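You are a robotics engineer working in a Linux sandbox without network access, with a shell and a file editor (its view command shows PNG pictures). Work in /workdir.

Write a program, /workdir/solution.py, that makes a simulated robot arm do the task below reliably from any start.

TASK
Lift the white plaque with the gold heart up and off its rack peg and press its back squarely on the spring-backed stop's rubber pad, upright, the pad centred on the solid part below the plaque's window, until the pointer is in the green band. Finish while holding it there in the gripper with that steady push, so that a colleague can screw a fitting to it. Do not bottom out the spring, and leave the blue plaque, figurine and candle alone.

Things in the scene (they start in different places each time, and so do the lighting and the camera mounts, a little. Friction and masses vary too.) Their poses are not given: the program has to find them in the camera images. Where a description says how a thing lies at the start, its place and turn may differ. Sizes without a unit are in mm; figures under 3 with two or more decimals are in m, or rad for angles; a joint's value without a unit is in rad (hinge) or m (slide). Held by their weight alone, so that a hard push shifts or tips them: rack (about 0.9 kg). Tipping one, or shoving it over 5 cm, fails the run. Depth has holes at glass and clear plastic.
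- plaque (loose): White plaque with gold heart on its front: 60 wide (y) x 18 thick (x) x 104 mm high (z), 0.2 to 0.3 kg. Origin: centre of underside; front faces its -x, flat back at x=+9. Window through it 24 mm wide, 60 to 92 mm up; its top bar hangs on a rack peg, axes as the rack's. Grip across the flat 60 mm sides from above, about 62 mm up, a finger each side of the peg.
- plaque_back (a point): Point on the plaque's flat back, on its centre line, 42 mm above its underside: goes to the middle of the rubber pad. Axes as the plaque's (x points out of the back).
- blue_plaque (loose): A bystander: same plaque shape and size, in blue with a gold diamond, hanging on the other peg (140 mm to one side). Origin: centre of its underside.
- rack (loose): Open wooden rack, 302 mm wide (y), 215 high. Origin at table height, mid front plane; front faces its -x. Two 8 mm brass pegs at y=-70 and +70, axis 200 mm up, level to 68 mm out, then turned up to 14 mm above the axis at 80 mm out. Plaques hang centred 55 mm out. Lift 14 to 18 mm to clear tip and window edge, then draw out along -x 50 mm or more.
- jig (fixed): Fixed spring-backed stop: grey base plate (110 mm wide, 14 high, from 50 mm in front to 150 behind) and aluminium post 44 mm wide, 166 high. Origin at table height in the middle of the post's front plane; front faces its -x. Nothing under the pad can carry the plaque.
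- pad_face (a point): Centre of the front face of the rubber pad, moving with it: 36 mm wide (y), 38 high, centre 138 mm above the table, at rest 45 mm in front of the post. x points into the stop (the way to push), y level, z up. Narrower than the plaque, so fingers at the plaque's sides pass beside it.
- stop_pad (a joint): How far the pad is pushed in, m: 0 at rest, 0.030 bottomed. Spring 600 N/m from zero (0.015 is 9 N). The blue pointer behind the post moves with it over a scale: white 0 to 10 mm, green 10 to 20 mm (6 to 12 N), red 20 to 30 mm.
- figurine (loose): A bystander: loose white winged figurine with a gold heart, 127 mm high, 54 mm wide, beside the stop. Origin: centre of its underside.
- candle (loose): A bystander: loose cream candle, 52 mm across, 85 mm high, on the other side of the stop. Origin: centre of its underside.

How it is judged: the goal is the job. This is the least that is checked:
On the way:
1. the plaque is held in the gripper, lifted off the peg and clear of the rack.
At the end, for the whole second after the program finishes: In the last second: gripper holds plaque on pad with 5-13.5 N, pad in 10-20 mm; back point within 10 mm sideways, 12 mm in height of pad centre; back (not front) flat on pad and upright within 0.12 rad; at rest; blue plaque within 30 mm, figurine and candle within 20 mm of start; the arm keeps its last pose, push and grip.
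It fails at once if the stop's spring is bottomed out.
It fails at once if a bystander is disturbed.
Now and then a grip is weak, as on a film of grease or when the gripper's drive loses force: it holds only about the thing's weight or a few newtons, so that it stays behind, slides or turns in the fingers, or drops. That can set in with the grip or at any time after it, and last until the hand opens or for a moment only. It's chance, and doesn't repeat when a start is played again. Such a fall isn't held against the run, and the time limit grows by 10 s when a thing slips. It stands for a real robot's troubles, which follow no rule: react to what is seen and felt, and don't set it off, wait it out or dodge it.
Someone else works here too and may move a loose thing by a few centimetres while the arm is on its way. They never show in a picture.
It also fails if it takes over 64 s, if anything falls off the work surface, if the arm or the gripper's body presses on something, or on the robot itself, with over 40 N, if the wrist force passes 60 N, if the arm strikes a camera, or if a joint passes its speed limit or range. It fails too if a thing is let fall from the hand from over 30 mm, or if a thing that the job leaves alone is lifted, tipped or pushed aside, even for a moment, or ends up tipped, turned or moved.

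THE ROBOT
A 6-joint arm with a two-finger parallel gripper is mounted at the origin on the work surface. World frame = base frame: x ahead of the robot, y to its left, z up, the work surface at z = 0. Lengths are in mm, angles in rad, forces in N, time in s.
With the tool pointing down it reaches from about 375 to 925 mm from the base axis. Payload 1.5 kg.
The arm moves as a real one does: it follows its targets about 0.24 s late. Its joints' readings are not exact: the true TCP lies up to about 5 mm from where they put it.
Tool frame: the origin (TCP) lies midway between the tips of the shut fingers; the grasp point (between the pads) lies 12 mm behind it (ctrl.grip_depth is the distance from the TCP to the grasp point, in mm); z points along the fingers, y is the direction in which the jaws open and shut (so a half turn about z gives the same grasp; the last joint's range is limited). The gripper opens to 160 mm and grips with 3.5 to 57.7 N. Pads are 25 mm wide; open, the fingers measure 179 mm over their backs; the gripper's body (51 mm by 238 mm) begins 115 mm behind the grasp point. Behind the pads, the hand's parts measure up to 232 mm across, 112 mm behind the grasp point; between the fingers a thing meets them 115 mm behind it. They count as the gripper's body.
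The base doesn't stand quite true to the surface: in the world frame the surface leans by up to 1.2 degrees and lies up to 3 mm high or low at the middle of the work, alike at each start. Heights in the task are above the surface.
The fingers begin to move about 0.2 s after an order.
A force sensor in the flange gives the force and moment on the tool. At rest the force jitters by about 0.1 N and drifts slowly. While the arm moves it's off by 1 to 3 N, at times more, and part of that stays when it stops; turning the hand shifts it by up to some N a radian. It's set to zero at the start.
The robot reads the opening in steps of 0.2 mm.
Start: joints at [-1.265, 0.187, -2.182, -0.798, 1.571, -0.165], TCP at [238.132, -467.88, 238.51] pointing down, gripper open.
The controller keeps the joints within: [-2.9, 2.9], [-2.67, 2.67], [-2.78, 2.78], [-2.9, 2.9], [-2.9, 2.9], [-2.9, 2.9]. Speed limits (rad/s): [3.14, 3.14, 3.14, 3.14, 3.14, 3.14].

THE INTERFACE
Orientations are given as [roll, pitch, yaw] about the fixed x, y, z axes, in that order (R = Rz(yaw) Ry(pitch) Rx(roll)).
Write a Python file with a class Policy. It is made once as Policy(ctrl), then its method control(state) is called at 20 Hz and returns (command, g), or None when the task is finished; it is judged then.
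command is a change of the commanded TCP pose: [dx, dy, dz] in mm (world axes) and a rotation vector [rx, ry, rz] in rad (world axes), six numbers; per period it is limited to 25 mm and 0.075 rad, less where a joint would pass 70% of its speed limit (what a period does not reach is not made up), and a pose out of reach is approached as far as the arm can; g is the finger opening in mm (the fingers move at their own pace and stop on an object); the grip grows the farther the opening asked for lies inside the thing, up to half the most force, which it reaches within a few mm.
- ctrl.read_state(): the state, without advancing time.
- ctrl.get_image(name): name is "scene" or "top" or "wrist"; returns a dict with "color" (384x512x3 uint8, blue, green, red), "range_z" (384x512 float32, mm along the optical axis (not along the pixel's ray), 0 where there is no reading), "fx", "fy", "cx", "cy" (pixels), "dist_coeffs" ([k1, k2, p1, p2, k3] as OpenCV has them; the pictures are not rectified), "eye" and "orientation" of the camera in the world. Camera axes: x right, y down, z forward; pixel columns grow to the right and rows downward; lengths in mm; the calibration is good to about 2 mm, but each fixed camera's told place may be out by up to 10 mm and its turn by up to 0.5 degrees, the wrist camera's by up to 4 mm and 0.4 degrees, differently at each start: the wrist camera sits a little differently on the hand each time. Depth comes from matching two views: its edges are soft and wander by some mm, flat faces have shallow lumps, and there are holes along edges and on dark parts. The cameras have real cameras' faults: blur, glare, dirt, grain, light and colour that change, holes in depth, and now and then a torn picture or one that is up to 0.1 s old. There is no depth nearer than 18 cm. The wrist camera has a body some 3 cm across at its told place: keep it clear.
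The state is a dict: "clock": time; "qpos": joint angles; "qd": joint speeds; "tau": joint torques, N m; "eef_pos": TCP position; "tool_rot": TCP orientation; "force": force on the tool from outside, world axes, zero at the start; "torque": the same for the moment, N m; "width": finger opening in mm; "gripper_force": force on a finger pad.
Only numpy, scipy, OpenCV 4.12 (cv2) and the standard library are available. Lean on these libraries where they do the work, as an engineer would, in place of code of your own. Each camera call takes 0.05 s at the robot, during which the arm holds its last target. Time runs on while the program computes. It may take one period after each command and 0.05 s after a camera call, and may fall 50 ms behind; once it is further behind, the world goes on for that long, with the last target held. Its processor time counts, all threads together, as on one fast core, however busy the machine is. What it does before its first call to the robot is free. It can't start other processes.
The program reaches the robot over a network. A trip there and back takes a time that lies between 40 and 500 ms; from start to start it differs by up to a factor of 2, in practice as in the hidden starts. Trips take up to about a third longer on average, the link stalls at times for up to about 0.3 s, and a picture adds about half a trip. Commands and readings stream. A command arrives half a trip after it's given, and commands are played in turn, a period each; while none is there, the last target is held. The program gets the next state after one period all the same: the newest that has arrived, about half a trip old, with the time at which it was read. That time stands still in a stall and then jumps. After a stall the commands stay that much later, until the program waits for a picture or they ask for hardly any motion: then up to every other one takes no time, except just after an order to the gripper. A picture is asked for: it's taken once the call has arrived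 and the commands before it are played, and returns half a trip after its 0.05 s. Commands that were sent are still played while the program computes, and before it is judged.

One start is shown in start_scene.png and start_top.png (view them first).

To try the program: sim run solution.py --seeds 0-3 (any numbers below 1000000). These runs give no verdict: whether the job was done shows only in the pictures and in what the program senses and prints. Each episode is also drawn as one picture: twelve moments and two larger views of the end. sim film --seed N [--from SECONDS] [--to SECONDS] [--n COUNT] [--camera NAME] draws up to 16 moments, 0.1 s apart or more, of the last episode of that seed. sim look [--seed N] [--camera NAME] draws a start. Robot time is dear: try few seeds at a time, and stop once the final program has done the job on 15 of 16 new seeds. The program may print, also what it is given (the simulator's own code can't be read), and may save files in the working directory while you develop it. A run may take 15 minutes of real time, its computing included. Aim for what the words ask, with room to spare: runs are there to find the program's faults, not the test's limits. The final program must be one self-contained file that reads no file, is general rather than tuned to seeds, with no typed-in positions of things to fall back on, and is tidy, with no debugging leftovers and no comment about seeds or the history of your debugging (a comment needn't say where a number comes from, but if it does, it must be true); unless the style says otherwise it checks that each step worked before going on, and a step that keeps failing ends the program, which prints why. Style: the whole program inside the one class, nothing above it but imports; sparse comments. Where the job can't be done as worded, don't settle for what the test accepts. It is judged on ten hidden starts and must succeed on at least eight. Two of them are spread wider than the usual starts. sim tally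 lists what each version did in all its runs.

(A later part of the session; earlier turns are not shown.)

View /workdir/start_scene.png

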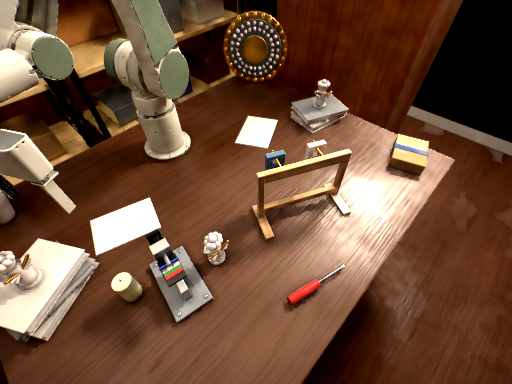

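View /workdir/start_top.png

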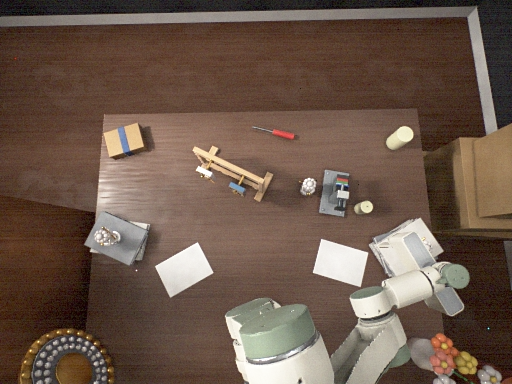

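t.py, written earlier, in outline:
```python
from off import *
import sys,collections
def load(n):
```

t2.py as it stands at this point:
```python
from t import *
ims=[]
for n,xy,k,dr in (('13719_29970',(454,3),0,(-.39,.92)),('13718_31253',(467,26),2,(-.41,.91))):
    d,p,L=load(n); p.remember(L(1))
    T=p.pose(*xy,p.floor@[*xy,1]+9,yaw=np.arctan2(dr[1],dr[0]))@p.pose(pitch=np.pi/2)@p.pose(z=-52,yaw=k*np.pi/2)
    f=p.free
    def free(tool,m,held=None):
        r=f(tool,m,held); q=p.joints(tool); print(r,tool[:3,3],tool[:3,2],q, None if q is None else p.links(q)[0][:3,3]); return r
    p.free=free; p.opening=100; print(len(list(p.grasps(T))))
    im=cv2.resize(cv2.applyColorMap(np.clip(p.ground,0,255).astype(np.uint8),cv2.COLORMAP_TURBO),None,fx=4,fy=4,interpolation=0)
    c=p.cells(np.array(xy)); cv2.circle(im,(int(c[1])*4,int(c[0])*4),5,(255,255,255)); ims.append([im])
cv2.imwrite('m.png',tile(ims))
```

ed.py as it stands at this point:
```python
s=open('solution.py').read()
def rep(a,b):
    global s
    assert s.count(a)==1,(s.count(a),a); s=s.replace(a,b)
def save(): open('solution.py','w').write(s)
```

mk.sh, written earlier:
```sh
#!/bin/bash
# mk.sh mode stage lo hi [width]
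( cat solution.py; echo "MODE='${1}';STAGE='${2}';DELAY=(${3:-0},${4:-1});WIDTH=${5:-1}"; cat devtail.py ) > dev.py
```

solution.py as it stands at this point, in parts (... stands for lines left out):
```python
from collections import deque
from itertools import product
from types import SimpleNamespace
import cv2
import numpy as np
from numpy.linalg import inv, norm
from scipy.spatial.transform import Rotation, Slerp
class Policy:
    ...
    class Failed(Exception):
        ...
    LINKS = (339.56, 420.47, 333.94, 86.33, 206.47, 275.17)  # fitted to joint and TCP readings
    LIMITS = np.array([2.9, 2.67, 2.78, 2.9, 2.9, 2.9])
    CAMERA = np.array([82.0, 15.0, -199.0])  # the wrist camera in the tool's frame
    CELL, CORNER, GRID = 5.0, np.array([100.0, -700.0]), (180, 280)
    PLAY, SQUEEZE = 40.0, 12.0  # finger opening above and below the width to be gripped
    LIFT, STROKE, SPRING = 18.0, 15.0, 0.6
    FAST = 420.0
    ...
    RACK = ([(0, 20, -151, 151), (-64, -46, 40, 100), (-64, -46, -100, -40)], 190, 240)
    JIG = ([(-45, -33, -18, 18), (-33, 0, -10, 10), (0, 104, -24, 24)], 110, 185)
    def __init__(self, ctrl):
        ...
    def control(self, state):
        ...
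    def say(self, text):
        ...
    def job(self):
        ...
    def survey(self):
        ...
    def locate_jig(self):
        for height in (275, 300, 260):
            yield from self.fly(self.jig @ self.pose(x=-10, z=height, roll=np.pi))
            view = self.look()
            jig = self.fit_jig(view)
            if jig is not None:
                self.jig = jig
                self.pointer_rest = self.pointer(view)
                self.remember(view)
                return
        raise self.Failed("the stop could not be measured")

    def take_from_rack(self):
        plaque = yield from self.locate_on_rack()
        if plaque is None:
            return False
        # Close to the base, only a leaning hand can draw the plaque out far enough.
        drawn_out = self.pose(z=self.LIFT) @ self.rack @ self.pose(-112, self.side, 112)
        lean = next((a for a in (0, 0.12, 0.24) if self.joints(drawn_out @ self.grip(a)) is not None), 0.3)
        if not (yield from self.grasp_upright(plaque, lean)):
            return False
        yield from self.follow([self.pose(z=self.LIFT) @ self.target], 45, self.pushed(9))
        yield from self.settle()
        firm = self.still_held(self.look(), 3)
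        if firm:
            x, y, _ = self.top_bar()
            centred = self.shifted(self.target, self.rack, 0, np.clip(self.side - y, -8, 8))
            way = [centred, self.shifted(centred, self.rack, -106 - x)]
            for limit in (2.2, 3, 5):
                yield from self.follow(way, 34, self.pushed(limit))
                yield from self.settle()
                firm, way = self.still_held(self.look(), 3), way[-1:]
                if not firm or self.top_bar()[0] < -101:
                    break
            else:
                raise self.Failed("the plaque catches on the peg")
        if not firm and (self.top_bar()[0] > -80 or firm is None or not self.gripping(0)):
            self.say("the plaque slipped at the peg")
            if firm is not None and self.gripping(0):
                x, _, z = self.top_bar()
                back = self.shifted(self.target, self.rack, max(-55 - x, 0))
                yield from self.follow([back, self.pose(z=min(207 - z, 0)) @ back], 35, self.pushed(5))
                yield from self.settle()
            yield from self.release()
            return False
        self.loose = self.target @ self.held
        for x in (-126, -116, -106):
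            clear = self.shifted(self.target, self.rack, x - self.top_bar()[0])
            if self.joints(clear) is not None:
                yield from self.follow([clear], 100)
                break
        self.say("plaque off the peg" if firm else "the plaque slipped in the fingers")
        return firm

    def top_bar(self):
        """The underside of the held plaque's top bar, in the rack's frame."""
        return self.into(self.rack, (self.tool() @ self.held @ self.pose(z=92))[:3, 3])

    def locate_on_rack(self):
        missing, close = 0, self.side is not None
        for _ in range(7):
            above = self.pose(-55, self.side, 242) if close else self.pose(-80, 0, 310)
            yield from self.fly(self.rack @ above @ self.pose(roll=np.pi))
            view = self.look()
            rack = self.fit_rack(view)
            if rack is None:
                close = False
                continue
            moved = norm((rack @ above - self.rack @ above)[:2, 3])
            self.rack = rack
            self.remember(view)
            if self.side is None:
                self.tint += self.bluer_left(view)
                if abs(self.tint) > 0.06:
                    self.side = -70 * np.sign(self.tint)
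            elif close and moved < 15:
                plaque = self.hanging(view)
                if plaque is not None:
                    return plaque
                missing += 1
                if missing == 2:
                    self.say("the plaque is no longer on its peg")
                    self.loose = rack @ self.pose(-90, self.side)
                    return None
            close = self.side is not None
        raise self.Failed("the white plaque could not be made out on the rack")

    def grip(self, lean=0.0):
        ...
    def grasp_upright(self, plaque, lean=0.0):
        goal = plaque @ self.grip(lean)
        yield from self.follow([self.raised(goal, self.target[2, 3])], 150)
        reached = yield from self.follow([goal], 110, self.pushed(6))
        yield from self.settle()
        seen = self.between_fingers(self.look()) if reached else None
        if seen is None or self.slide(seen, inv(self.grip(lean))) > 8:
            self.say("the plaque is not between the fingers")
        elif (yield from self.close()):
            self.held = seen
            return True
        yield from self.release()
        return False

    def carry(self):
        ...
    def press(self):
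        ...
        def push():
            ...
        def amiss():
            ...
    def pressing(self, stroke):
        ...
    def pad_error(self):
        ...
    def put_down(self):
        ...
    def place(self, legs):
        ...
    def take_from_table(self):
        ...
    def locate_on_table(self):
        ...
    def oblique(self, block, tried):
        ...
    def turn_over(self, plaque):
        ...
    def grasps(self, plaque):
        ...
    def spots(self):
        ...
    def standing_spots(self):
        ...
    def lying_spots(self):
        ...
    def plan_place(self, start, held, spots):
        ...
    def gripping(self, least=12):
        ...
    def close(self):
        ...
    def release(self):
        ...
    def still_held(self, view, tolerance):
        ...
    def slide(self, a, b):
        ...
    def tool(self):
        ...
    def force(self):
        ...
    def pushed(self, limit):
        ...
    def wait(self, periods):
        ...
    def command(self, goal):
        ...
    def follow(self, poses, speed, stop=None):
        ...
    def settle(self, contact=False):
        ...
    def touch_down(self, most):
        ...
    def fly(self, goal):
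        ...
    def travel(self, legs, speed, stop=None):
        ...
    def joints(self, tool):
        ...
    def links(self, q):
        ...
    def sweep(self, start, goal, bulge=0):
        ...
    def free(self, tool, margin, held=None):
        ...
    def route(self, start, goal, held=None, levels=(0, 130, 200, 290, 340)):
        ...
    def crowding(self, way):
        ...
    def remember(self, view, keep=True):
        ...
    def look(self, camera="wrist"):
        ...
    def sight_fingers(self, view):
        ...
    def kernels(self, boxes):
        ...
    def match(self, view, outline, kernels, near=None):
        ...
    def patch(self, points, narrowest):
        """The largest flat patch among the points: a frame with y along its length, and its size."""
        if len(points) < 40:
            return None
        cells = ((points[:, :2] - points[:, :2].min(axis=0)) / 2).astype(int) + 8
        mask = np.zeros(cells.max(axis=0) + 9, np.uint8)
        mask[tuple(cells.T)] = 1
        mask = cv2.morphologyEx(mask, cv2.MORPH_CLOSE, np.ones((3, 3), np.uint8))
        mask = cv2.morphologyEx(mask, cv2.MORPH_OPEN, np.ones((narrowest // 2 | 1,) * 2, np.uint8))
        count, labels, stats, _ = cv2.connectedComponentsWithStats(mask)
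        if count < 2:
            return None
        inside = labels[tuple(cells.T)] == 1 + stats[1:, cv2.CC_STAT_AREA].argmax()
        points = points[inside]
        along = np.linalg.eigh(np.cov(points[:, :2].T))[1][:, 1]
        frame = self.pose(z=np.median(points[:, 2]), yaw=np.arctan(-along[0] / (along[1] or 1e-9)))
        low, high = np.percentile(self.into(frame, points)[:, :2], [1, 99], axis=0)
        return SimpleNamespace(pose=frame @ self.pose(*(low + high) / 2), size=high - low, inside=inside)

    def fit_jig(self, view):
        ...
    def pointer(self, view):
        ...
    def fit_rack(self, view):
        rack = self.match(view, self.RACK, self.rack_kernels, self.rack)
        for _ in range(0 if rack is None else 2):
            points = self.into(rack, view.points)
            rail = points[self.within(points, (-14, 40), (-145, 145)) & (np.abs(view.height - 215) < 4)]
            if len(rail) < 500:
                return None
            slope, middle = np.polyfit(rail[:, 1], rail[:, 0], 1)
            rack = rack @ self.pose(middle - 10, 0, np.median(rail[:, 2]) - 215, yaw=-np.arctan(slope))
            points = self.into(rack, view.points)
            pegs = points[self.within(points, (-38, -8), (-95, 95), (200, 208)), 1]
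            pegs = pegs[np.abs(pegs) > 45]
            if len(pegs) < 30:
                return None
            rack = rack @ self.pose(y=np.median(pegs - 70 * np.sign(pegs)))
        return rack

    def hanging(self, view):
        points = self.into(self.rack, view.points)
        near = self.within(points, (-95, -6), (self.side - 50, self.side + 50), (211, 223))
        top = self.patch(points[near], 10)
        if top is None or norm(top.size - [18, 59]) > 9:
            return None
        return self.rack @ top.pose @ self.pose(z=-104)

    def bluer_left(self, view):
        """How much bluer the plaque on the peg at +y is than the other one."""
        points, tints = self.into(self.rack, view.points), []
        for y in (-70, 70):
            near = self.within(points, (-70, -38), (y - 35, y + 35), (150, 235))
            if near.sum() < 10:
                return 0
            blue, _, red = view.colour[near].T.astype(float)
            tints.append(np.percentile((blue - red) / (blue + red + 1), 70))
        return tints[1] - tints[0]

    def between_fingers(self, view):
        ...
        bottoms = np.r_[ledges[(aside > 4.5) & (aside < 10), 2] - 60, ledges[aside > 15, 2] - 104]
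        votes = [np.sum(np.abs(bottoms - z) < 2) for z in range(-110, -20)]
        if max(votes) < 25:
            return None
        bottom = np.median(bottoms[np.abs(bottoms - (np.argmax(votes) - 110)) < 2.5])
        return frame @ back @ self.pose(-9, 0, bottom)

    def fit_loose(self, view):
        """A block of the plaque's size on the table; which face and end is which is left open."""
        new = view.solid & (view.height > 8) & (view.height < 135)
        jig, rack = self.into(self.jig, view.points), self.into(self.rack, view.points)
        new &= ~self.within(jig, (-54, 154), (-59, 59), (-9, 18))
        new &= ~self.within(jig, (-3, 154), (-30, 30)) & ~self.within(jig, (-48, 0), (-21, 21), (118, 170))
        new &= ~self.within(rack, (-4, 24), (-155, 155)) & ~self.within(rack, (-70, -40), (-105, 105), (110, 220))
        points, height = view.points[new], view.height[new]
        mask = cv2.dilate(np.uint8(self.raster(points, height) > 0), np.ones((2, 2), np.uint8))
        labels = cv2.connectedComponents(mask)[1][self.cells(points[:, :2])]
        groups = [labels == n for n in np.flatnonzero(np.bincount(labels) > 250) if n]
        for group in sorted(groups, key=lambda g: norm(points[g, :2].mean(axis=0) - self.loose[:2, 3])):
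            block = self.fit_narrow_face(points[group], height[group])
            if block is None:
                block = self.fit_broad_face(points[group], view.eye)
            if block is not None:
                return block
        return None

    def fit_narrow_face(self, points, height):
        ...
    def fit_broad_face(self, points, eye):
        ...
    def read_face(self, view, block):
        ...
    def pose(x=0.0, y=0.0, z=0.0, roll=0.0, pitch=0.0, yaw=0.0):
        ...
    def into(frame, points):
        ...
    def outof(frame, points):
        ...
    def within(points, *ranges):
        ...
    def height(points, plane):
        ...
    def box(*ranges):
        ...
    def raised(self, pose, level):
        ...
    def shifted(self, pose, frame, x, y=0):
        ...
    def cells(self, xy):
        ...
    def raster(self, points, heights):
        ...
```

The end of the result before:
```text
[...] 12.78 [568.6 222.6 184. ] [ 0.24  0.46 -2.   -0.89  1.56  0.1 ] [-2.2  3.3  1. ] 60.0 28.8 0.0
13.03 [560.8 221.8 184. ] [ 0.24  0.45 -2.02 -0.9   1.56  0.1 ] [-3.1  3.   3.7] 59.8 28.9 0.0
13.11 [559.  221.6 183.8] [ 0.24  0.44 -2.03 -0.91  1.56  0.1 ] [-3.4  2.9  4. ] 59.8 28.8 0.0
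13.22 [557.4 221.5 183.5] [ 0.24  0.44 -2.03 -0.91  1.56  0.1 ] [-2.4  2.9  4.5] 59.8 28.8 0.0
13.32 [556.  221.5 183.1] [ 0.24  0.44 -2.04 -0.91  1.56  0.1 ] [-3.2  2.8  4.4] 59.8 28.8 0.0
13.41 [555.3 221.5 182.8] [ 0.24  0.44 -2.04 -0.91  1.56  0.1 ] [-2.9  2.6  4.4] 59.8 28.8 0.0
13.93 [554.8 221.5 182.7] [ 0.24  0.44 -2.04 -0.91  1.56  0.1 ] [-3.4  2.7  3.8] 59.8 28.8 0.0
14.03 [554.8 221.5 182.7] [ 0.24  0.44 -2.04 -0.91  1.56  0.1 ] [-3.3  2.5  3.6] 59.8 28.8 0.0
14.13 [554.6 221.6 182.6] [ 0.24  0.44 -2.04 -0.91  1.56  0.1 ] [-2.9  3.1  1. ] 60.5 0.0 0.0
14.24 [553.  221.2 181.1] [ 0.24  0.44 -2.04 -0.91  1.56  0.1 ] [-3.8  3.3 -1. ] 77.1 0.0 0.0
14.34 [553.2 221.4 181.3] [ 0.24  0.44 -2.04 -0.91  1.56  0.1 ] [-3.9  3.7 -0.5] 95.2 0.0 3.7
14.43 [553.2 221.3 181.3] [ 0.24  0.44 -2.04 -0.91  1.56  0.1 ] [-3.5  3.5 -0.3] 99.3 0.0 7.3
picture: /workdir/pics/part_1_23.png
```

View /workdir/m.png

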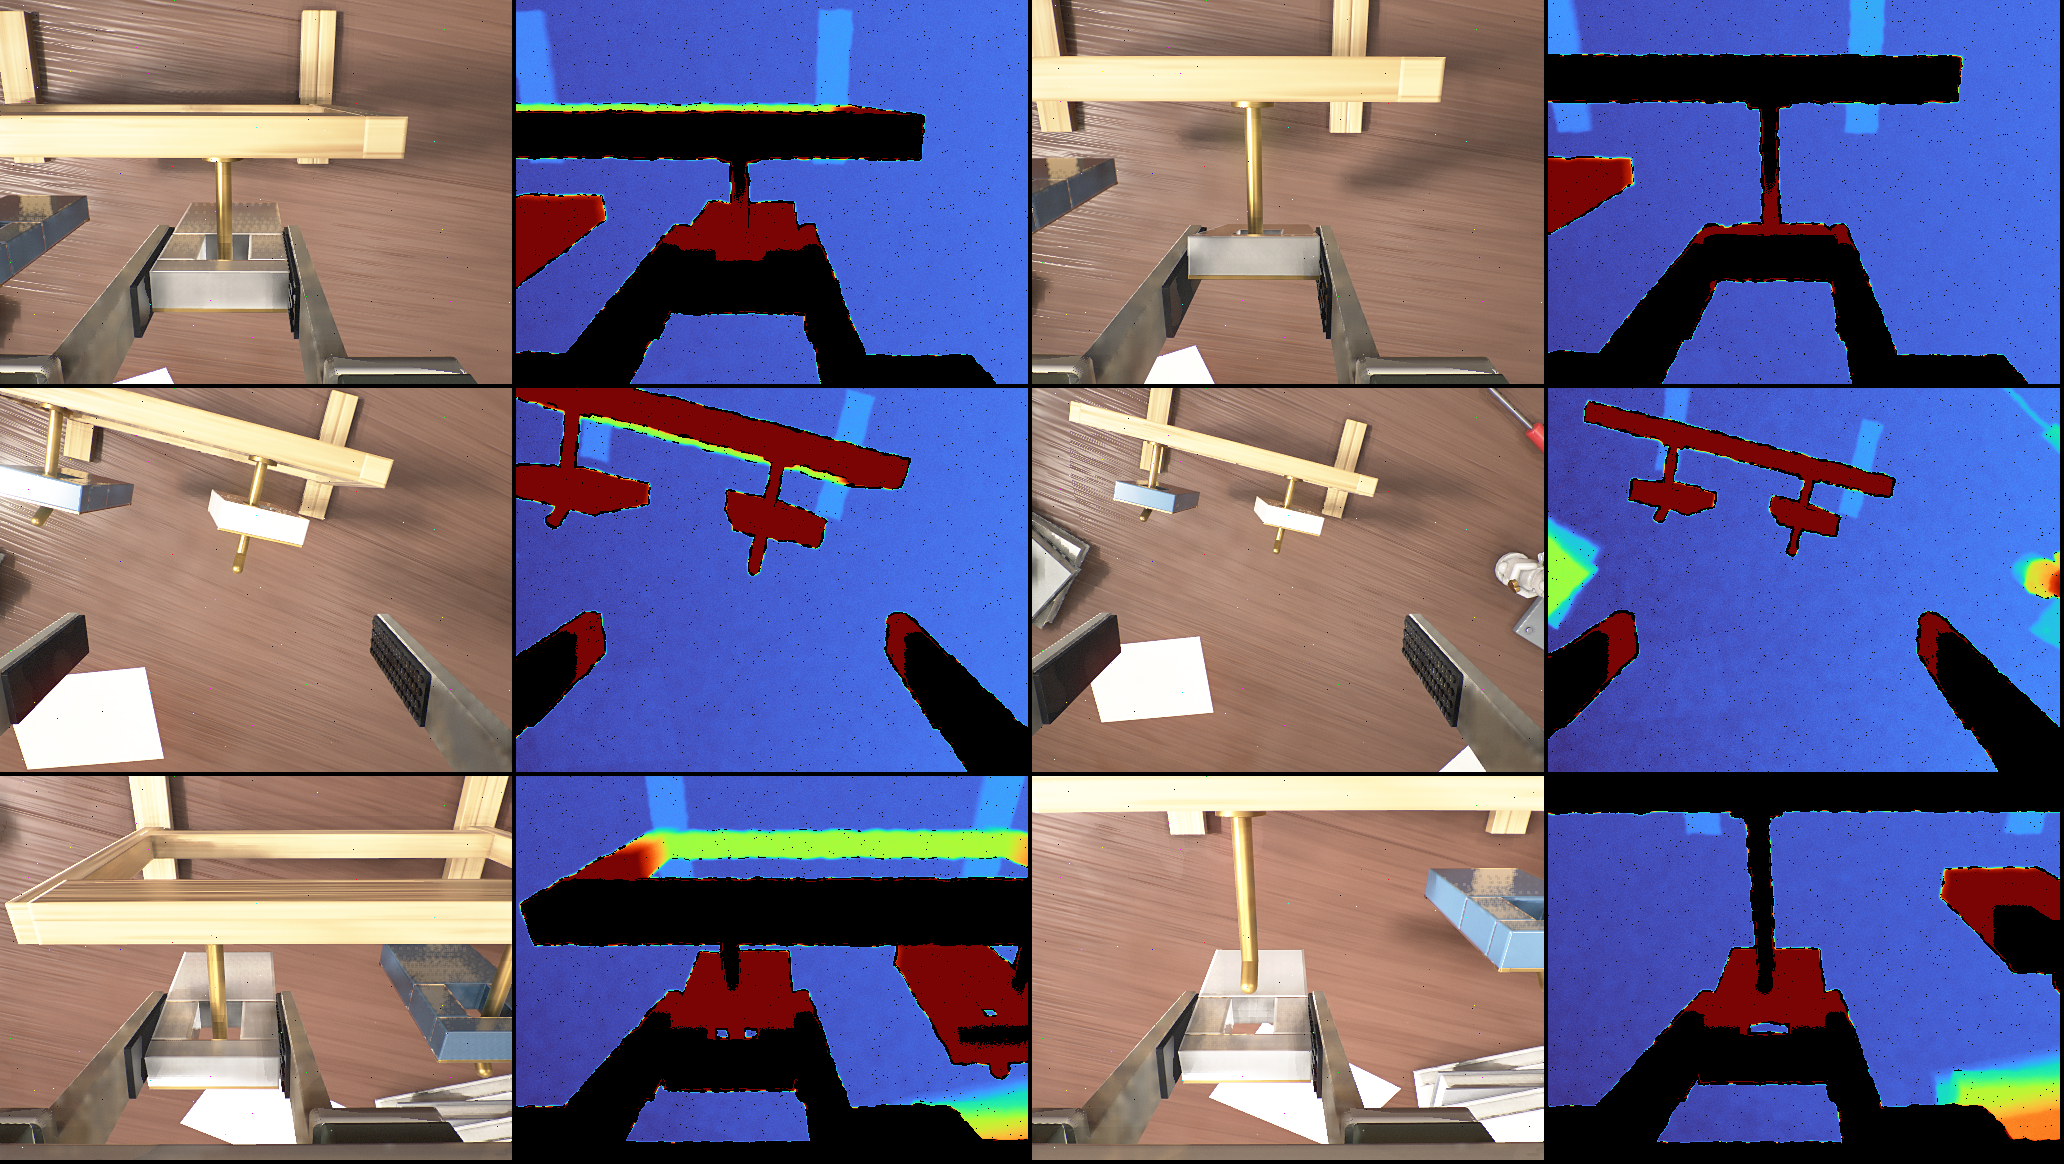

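```bash
cd /workdir; cat > t2.py <<'E'
from t import *
d,p,L=load('1859_31707'); rows=[]
for k in (3,8,9,10):
    v=L(k); r=p.fit_rack(v); Q=p.into(r,v.points[v.solid]); Q=Q[p.within(Q,(-100,30),(20,120),(100,240))]
    rows.append([plot(Q[:,[1,0]],(20,120),(-100,30),3,Q[:,2],200,225),plot(Q[:,[1,2]],(20,120),(100,230),3,Q[:,0],-80,-20),plot(Q[:,[0,2]],(-100,30),(100,230),3,Q[:,1],30,110)])
    print(r[:3,3],r[1,0])
cv2.imwrite('m.png',tile([rows[0]+rows[1],rows[2]+rows[3]]))
E
python3 t2.py
```

View /workdir/m.png

```text
[631.13 300.49   2.9 ] 0.1397118892895599
[632.29 300.49   2.89] 0.13885594268831597
[632.27 300.47   2.9 ] 0.13832735815624544
[630.44 299.9    2.85] 0.14985449277156654
```

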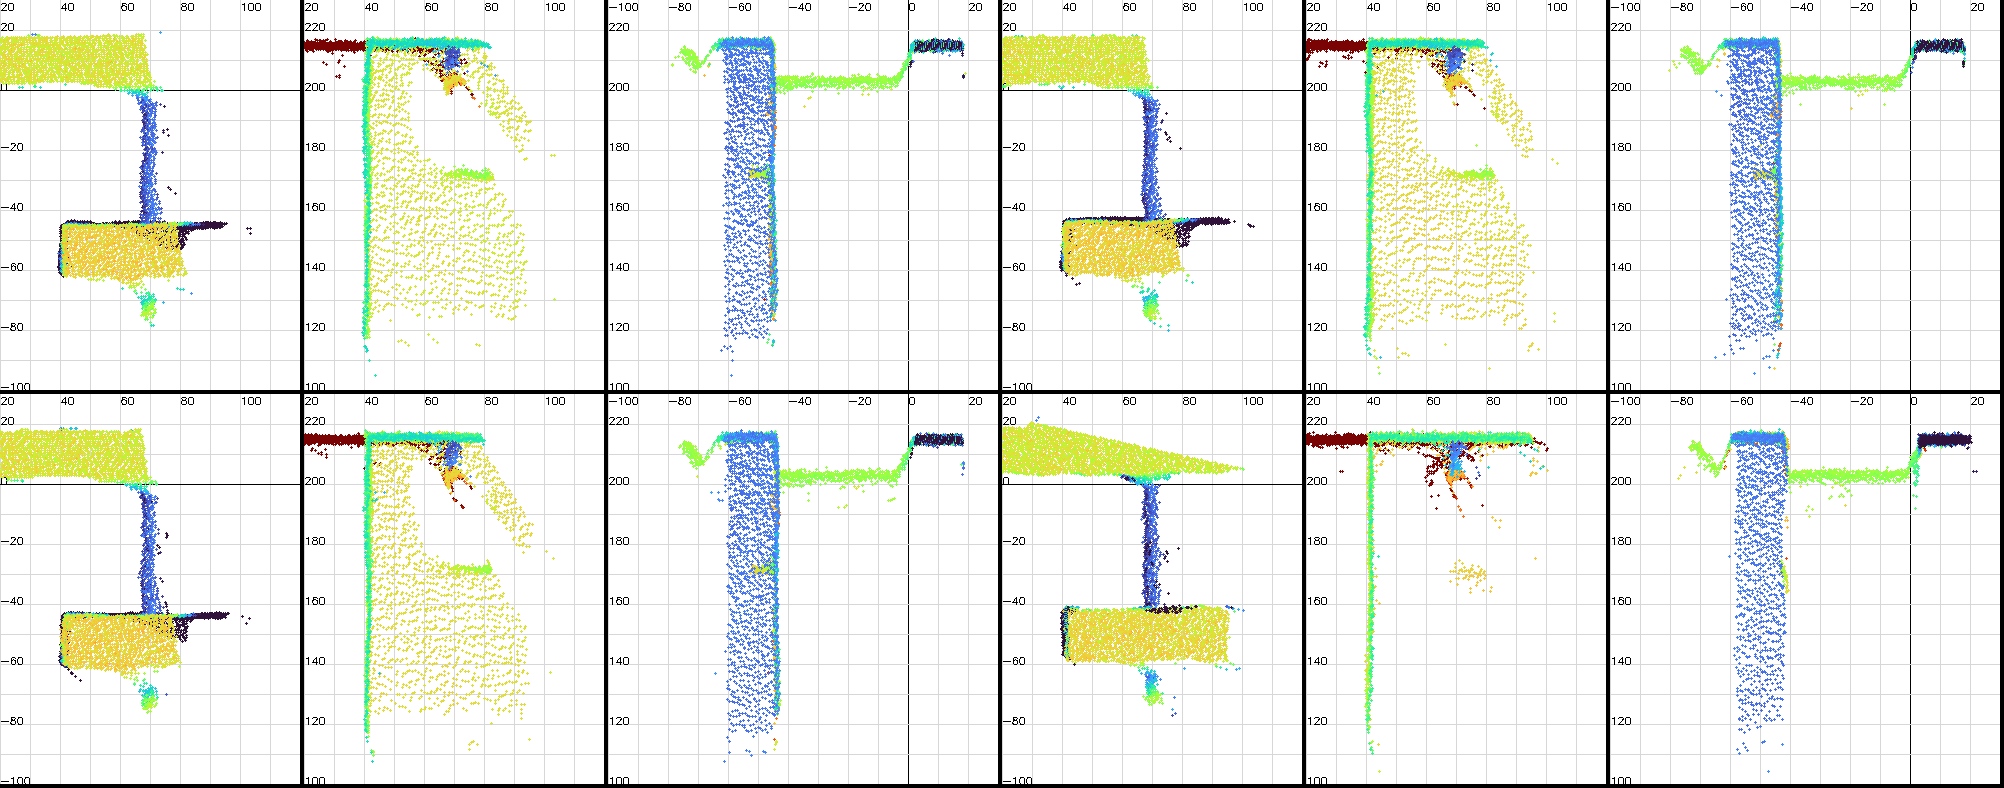

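```bash
cd /workdir; sed -i 's/Q=Q\[p.within/Q[:,1]*=-1; Q=Q[p.within/' t2.py; python3 t2.py
```

View /workdir/m.png

```text
[631.13 300.49   2.9 ] 0.1397118892895599
[632.29 300.49   2.89] 0.13885594268831597
[632.27 300.47   2.9 ] 0.13832735815624544
[630.44 299.9    2.85] 0.14985449277156654
```

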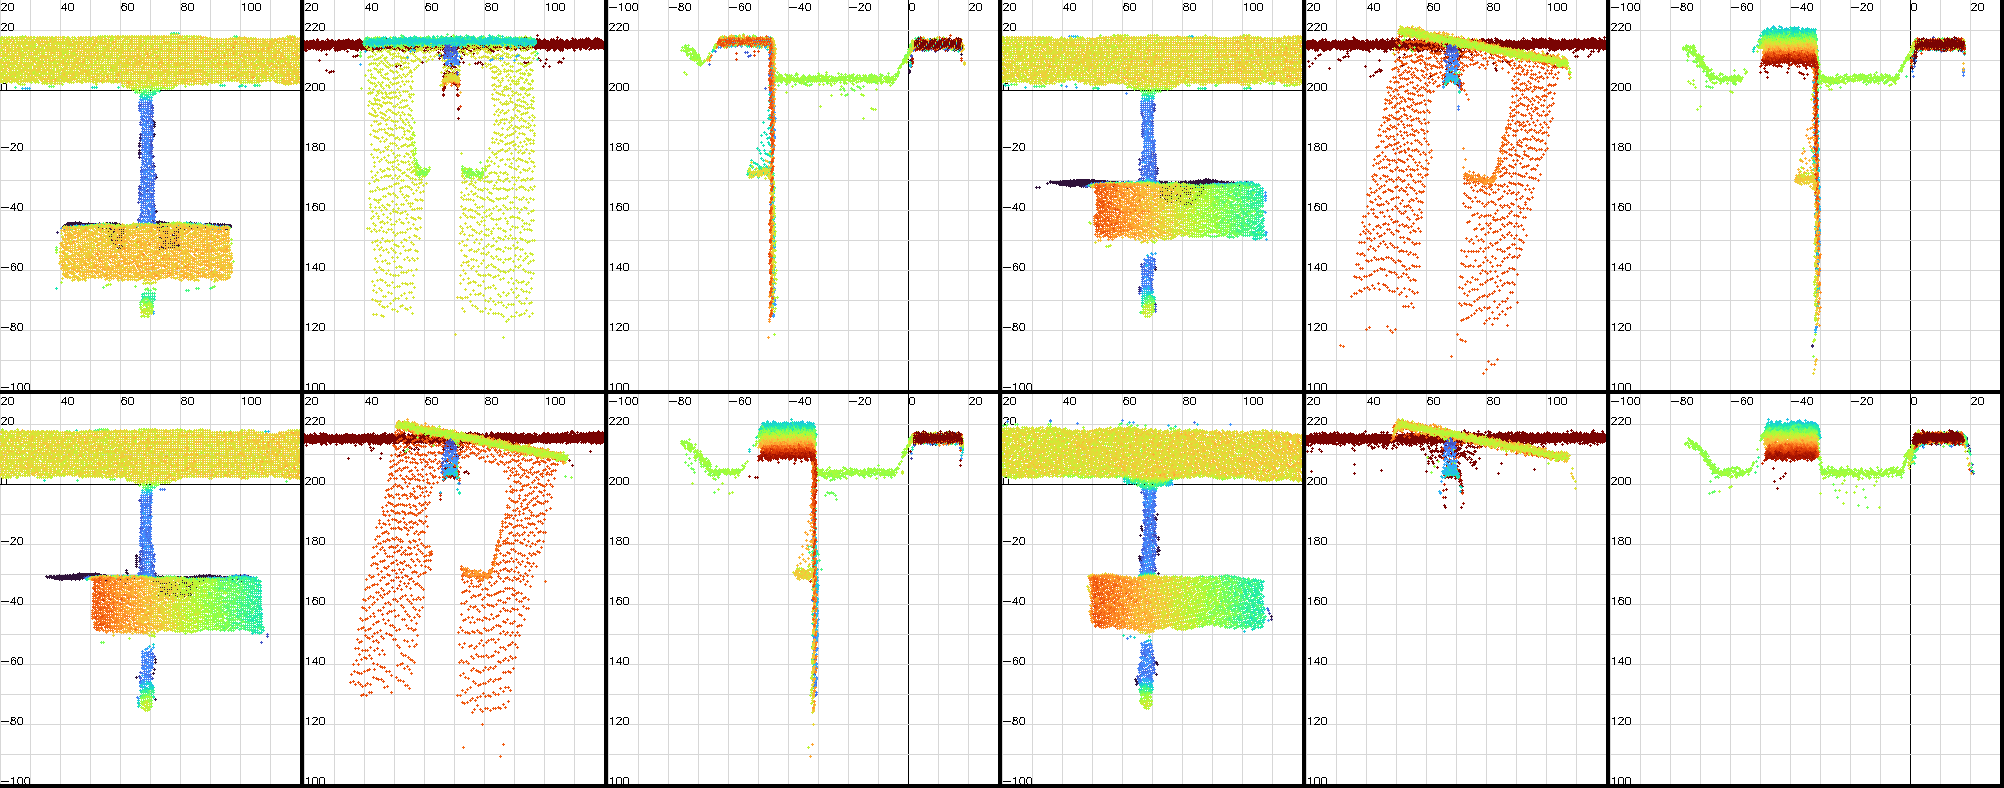

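```bash
cd /workdir; python3 - <<'E'
import ed
from ed import rep
def between(a,b,new):
    i=ed.s.index(a); j=ed.s.index(b,i); ed.s=ed.s[:i]+new+ed.s[j:]
between("    def hanging(","    def bluer_left",'''    def hanging(self, view):
        points = self.into(self.rack, view.points[view.solid])
        points = points[self.within(points, (-95, -4), (self.side - 55, self.side + 55), (206, 228))]
        top = self.patch(points, 10)
        if top is None or norm(top.size - [18, 58]) > 9:
            return None
        points = self.into(top.pose, points)
        middle = points[self.within(points, (-5, 5), (-24, 24))]
        slope, level = np.polyfit(middle[:, 1], middle[:, 2], 1)
        return self.rack @ top.pose @ self.pose(z=level, roll=np.arctan(slope)) @ self.pose(z=-104)

''')
rep("(-38, -8), (-95, 95), (200, 208)), 1]","(-64, -8), (-95, 95), (201, 207)), 1]")
rep('''            x, y, _ = self.top_bar()
            centred = self.shifted(self.target, self.rack, 0, np.clip(self.side - y, -8, 8))
            way = [centred, self.shifted(centred, self.rack, -106 - x)]
''','''            way = [self.lifted(x) @ inv(self.held) for x in (self.top_bar()[0], -106)]
''')
rep('''        drawn_out = self.pose(z=self.LIFT) @ self.rack @ self.pose(-112, self.side, 112)
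        lean = next((a for a in (0, 0.12, 0.24) if self.joints(drawn_out @ self.grip(a)) is not None), 0.3)
''','''        lean = next((a for a in (0, 0.12, 0.24)
                     if self.joints(self.lifted(-112) @ self.grip(a)) is not None), 0.3)
''')
rep('''    def top_bar(self):''','''    def lifted(self, x):
        """The plaque, square to the rack, with its window centred on the peg and clear of the tip."""
        return self.rack @ self.pose(x, self.side, 204 - 92 + self.LIFT)

    def top_bar(self):''')
rep('''            if block is not None:
                return block
        return None
''','''            if block is not None and self.height(self.outof(block, self.plaque_points), view.plane).min() < 20:
                return block
        return None
''')
rep(", size=high - low, inside=inside)",", size=high - low)")
rep('''        inside = labels[tuple(cells.T)] == 1 + stats[1:, cv2.CC_STAT_AREA].argmax()
        points = points[inside]
''','''        points = points[labels[tuple(cells.T)] == 1 + stats[1:, cv2.CC_STAT_AREA].argmax()]
''')
ed.save()
E
cat > t2.py <<'E'
from t import *
import glob
d,p,L=load('1859_31707')
v=L(8); p.rack=p.fit_rack(v); h=np.linalg.inv(p.rack)@p.hanging(v); print(h[:3,3],Rot.from_matrix(h[:3,:3]).as_euler('xyz'), p.fit_loose(L(11)))
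for f in sorted(glob.glob('data/d*.pkl')):
    d,p,L=load(f[6:-4]); 
    # coarse / first / second rack pose
    c=p.ctrl; _,c.im,c.st=d['ims'][0]; p.state=c.st; next(p.survey()); r0=p.rack; t0=p.tint
    v=L(2); p.rack=r1=p.fit_rack(v); t1=p.bluer_left(v); v=L(3); p.rack=r2=p.fit_rack(v); h=p.hanging(v)
    h=np.linalg.inv(p.rack)@h
    print(f,(r1-r0)[:2,3].round(),(r2-r1)[:2,3].round(1),round(t0,2),round(t1,2),h[:3,3].round(1),Rot.from_matrix(h[:3,:3]).as_euler('xyz').round(2))
E
OMP_NUM_THREADS=1 python3 t2.py
```

```text
[-39.66 -59.17 112.31] [ 0.19  0.   -0.03] None
data/d13716_33203.pkl [4. 0.] [ 0.8 -0.8] 0.14 0.15 [-54.  -68.9 112. ] [-0.  0.  0.]
data/d13718_31253.pkl [ -2. -14.] [0.2 0.9] -0.16 -0.21 [-53.7  69.  112. ] [-0.01  0.   -0.01]
data/d13719_29970.pkl [15. -2.] [ 1.3 -0.4] 0.12 0.21 [-55.3 -69.6 111.8] [-0.    0.   -0.01]
data/d18191_33203.pkl [4. 0.] [ 0.9 -0.8] 0.14 0.15 [-54.2 -69.7 112. ] [-0.01  0.    0.02]
data/d18192_29970.pkl [14. -2.] [ 1.2 -0.3] 0.12 0.21 [-54.6 -68.9 111.7] [ 0.  0. -0.]
data/d18195_32916.pkl [ -3. -10.] [0.1 0.8] -0.18 -0.2 [-54.2  68.8 111.8] [-0.01  0.   -0.  ]
data/d1858_29697.pkl [7. 4.] [ 0.8 -0.8] 0.19 0.21 [-55.3 -70.2 112.3] [-0.01  0.   -0.02]
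data/d1859_31707.pkl [2. 3.] [ 1.5 -0.2] 0.14 0.13 [-53.9 -69.2 112.2] [-0.  0. -0.]
data/d22339_30456.pkl [ 1. -7.] [ 1.4 -1.4] 0.1 0.25 [-53.7 -68.8 111.8] [0.   0.   0.01]
data/d22341_32557.pkl [  3. -18.] [0.2 0.7] -0.21 -0.21 [-53.9  69.5 112.1] [0. 0. 0.]
data/d24725_30295.pkl [9. 1.] [0.2 1.2] -0.15 -0.21 [-55.1  68.9 112.1] [-0.  0.  0.]
data/d24726_33078.pkl [ 13. -14.] [0.4 1.9] -0.19 -0.21 [-53.8  68.9 111.2] [-0.    0.    0.01]
data/d27851_31676.pkl [-3. -6.] [ 1.4 -0.6] 0.12 0.18 [-54.5 -69.9 112.3] [-0.01  0.    0.01]
data/d29512_33057.pkl [ -9. -18.] [ 1.4 -0.7] 0.22 0.23 [-55.  -69.9 111.9] [-0.    0.   -0.02]
data/d30978_32741.pkl [1. 1.] [0.7 1.1] -0.22 -0.15 [-55.   69.7 112.5] [ 0.01  0.   -0.  ]
data/d32585_32676.pkl [ -4. -12.] [0.1 1.6] -0.17 -0.17 [-54.   67.4 111.7] [-0.02  0.    0.  ]
data/d5016_31518.pkl [  5. -13.] [0.2 0.6] -0.18 -0.15 [-53.8  68.3 111.6] [-0.01  0.   -0.01]
data/d9058_33038.pkl [ 6. -1.] [ 1.3 -0.8] 0.19 0.18 [-53.7 -68.  111.9] [ 0.01  0.   -0.  ]
data/d9062_28882.pkl [3. 0.] [0.9 1. ] -0.13 -0.17 [-54.1  69.  112.5] [-0.    0.   -0.01]
data/d9063_30785.pkl [-10. -11.] [ 0.6 -1.4] 0.1 0.19 [-54.7 -69.7 111.9] [-0.01  0.    0.01]
data/d9065_32687.pkl [-1. -2.] [0.1 1.7] -0.21 -0.18 [-55.2  68.9 111.7] [-0.01  0.   -0.01]
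```

```bash
cd /workdir; python3 - <<'E'
from ed import *
rep('''        seen = self.between_fingers(self.look()) if reached else None
        if seen is None or self.slide(seen, inv(self.grip(lean))) > 8:
''','''        view = self.look()
        seen = self.between_fingers(view) if reached else None
        if seen is None or self.slide(seen, inv(self.grip(lean))) > 8 or self.off_centre(view, seen) > 6:
''')
rep('''    def fit_loose(''','''    def off_centre(self, view, held):
        points = self.into(view.tool @ held, view.points)
        back = points[self.within(points, (6, 12), (-46, 46), (0, 104)), 1]
        return abs(np.percentile(back, [2, 98]).mean())

    def fit_loose(''')
save()
E
cat > t2.py <<'E'
from t import *
import glob
o=[]
for f in sorted(glob.glob('data/d*.pkl')):
    d,p,L=load(f[6:-4]); v=L(4); o.append(p.off_centre(v,p.between_fingers(v)))
print(np.array(o))
E
OMP_NUM_THREADS=1 python3 t2.py;  ./mk.sh blip grip 26 32 3; sim run dev.py --seeds 23,25; ./mk.sh drop press 30 50; sim run dev.py --seeds 26-27
```

```text
[0.68 0.89 0.27 0.6  0.61 0.41 0.35 0.16 0.1  0.72 0.35 0.02 0.25 0.22 0.   0.03 0.07 0.37 0.22 0.25 0.39]
seed 23: ran (36.55 s, 0.46 s of it while the program computed)
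  peaks (forces smoothed over 0.04 s; joint_speed as a share of its limit): {'wrist_N': 12.07, 'joint_speed': 0.33}
  printed:
       [5] t11.9 held x0.2 z-50.9 p0.001 slid 0.4  w59.8 g29 f[-3.9  3.4 -2.1]
       INJECT blip 12.3 [586. 227. 184.]
       [6] t14.1 held x11.4 z-69.9 p-0.022 slid 21.6  w60.0 g29 f[-2.8  3.3 -1.8]
     14.7 s  the plaque slipped in the fingers
       [7] t15.3 held x11.3 z-69.7 p-0.021 slid 0.1  w60.0 g29 f[-3.6  3.  -2.2]
       [8] t21.4 loose (array([478., 204.,   4.]), 'x', array([0.92, 0.39, 0.  ]), 'z', array([0., 0., 1.]))
       [10] t25.9 held x1.0 z-52.1 p0.002 slid 0.3  w59.8 g29 f[-5.   3.3 -1.7]
       [11] t30.9 held x1.2 z-51.8 p-0.001 slid 0.4  w59.8 g29 f[-3.   3.6 -1.4]
       [12] t34.9 held x1.1 z-51.9 p0.001 slid 0.2  w59.8 g29 f[-11.5   6.5   3.5]
     35.1 s  holding: pointer at 15.2 mm, push 9.2 N, off centre by 0.0 mm sideways and -0.0 mm up, skew 0.005 rad
    dump 7324_31707 rack [631. 301.   4.] 0.14 -70.0 jig [ 595. -272.    4.] -0.14 cam [-0.9 -1.  -1.2]
seed 25: ran (37.74 s, 0.42 s of it while the program computed)
  peaks (forces smoothed over 0.04 s; joint_speed as a share of its limit): {'wrist_N': 11.13, 'joint_speed': 0.46}
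  printed:
       [5] t11.5 held x0.9 z-51.0 p-0.011 slid 0.5  w59.8 g29 f[-0.   0.3 -2.1]
       INJECT blip 12.1 [528. 288. 183.]
       [6] t13.2 held x-7.7 z-61.0 p0.125 slid 12.9  w59.8 g29 f[1.1 0.3 2.3]
     13.8 s  the plaque slipped in the fingers
       [7] t14.5 held x-7.6 z-61.2 p0.124 slid 0.2  w59.8 g29 f[ 0.1  0.2 -2.8]
       [8] t21.2 loose (array([397., 272.,  17.]), 'x', array([0.99, 0.1 , 0.  ]), 'z', array([0., 0., 1.]))
       [10] t25.6 held x0.9 z-52.2 p-0.009 slid 0.3  w59.8 g29 f[ 0.3 -0.2 -2.2]
       [11] t32.1 held x0.7 z-51.9 p-0.006 slid 0.2  w59.8 g29 f[-0.2  0.2 -2.6]
       [12] t36.0 held x0.6 z-52.1 p-0.005 slid 0.3  w59.8 g29 f[-9.2  1.4  2.8]
     36.3 s  holding: pointer at 13.8 mm, push 8.8 N, off centre by 0.0 mm sideways and -0.2 mm up, skew 0.007 rad
    dump 7325_30134 rack [599. 227.  18.] 0.17 70.0 jig [ 482. -289.   16.] 0.13 cam [-1.5 -4.   0.4]
seed 23 drawn, picture: /workdir/pics/film_33_23.png
seed 25 drawn, picture: /workdir/pics/film_33_25.png
2 run
seed 26: ran (63.68 s, 0.49 s of it while the program computed)
  peaks (forces smoothed over 0.04 s; joint_speed as a share of its limit): {'wrist_N': 10.24, 'joint_speed': 0.51}
  printed:
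       [5] t11.4 held x0.7 z-50.9 p-0.003 slid 0.4  w59.8 g24 f[ 0.1  0.8 -2.2]
       [6] t12.9 held x7.4 z-68.9 p0.059 slid 22.0  w59.8 g29 f[ 1.5  0.6 -0.8]
     12.9 s  the plaque slipped at the peg
       [9] t19.6 held x0.4 z-51.0 p-0.003 slid 0.4  w59.8 g29 f[-0.3  0.6 -2.2]
       [10] t21.8 held x0.9 z-50.8 p-0.010 slid 0.4  w59.8 g29 f[ 0.1  0.4 -2.5]
     22.2 s  plaque off the peg
       [11] t26.3 held x0.5 z-50.7 p-0.003 slid 0.2  w59.8 g29 f[ 0.   0.7 -1.9]
       INJECT drop 28.4 [ 535. -329.  154.]
       [12] t30.1 held x1.5 z-51.2 p0.014 slid 2.4  w48.0 g0 f[-0.1  0.4 -0.7]
     30.1 s  the push does not hold
       [13] t31.6 held x-0.0 z-73.2 p0.030 slid 22.2  w48.0 g0 f[ 0.   0.4 -0.5]
     31.6 s  the plaque has dropped
       [14] t33.6 loose (array([ 469., -281.,   23.]), 'x', array([ 0., -0., -1.]), 'z', array([-0.56,  0.83, -0.  ]))
          face ('x', array([-0.,  0.,  1.]), 'z', array([-0.56,  0.83, -0.  ]))
     33.6 s  picking the plaque up from the table
       [15] t48.2 loose (array([ 423., -232.,   14.]), 'x', array([-0.82, -0.57,  0.  ]), 'z', array([0., 0., 1.]))
       [17] t53.7 held x3.2 z-51.8 p0.009 slid 0.5  w60.0 g29 f[-0.4 -0.1 -2.5]
       [18] t58.1 held x3.2 z-51.5 p0.009 slid 0.4  w60.0 g29 f[-0.5 -0.1 -2.1]
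       [19] t62.0 held x3.3 z-51.7 p0.006 slid 0.2  w60.0 g29 f[-8.5  5.1  3.2]
     62.3 s  holding: pointer at 15.2 mm, push 9.2 N, off centre by 0.1 mm sideways and -0.0 mm up, skew 0.002 rad
    dump 9993_32780 rack [608. 150.  14.] -0.04 -70.0 jig [ 585. -339.   15.] -0.17 cam [-3.2 -2.4 -1.1]
seed 27: stopped at 64.00 s: out of time (64.0 s, 0.58 s of it while the program computed)
  peaks (forces smoothed over 0.04 s; joint_speed as a share of its limit): {'wrist_N': 19.36, 'joint_speed': 0.5}
  printed:
       [5] t13.2 held x0.5 z-50.9 p-0.003 slid 0.4  w59.8 g29 f[-0.1  2.1 -2.2]
       [6] t15.7 held x0.4 z-50.9 p0.001 slid 0.3  w59.8 g29 f[-0.2  1.9 -2.8]
     16.0 s  plaque off the peg
       [7] t21.2 held x0.3 z-50.7 p0.002 slid 0.2  w59.8 g29 f[-0.7  2.5 -2.3]
       INJECT drop 23.4 [434. 344. 147.]
       [8] t25.1 held x1.4 z-50.9 p0.014 slid 2.1  w48.0 g0 f[-0.6  2.6 -0. ]
     25.1 s  the push does not hold
       [9] t26.8 held x0.5 z-73.2 p0.021 slid 22.3  w48.0 g0 f[-0.5  2.5 -0.5]
     26.8 s  the plaque has dropped
       [10] t29.4 loose (array([393., 320.,  31.]), 'x', array([ 0.93, -0.36,  0.  ]), 'z', array([-0.36, -0.93,  0.  ]))
          face None
       [11] t31.2 loose (array([394., 318.,  29.]), 'x', array([ 0.94, -0.35,  0.  ]), 'z', array([-0.35, -0.94,  0.  ]))
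          face ('x', array([ 0.94, -0.35,  0.  ]), 'z', array([-0.35, -0.94,  0.  ]))
     31.2 s  picking the plaque up from the table
       [12] t50.7 loose (array([387., 120.,  -1.]), 'x', array([-0.94,  0.35,  0.  ]), 'z', array([0., 0., 1.]))
       [14] t57.0 held x1.6 z-52.3 p0.003 slid 0.4  w59.8 g29 f[-4.7  0.3 -2.7]
       [15] t62.0 held x1.7 z-51.9 p0.000 slid 0.4  w59.8 g29 f[-0.3  2.5 -2.6]
seed 26 drawn, picture: /workdir/pics/film_35_26.png
seed 27 drawn, picture: /workdir/pics/film_35_27.png
2 run
```

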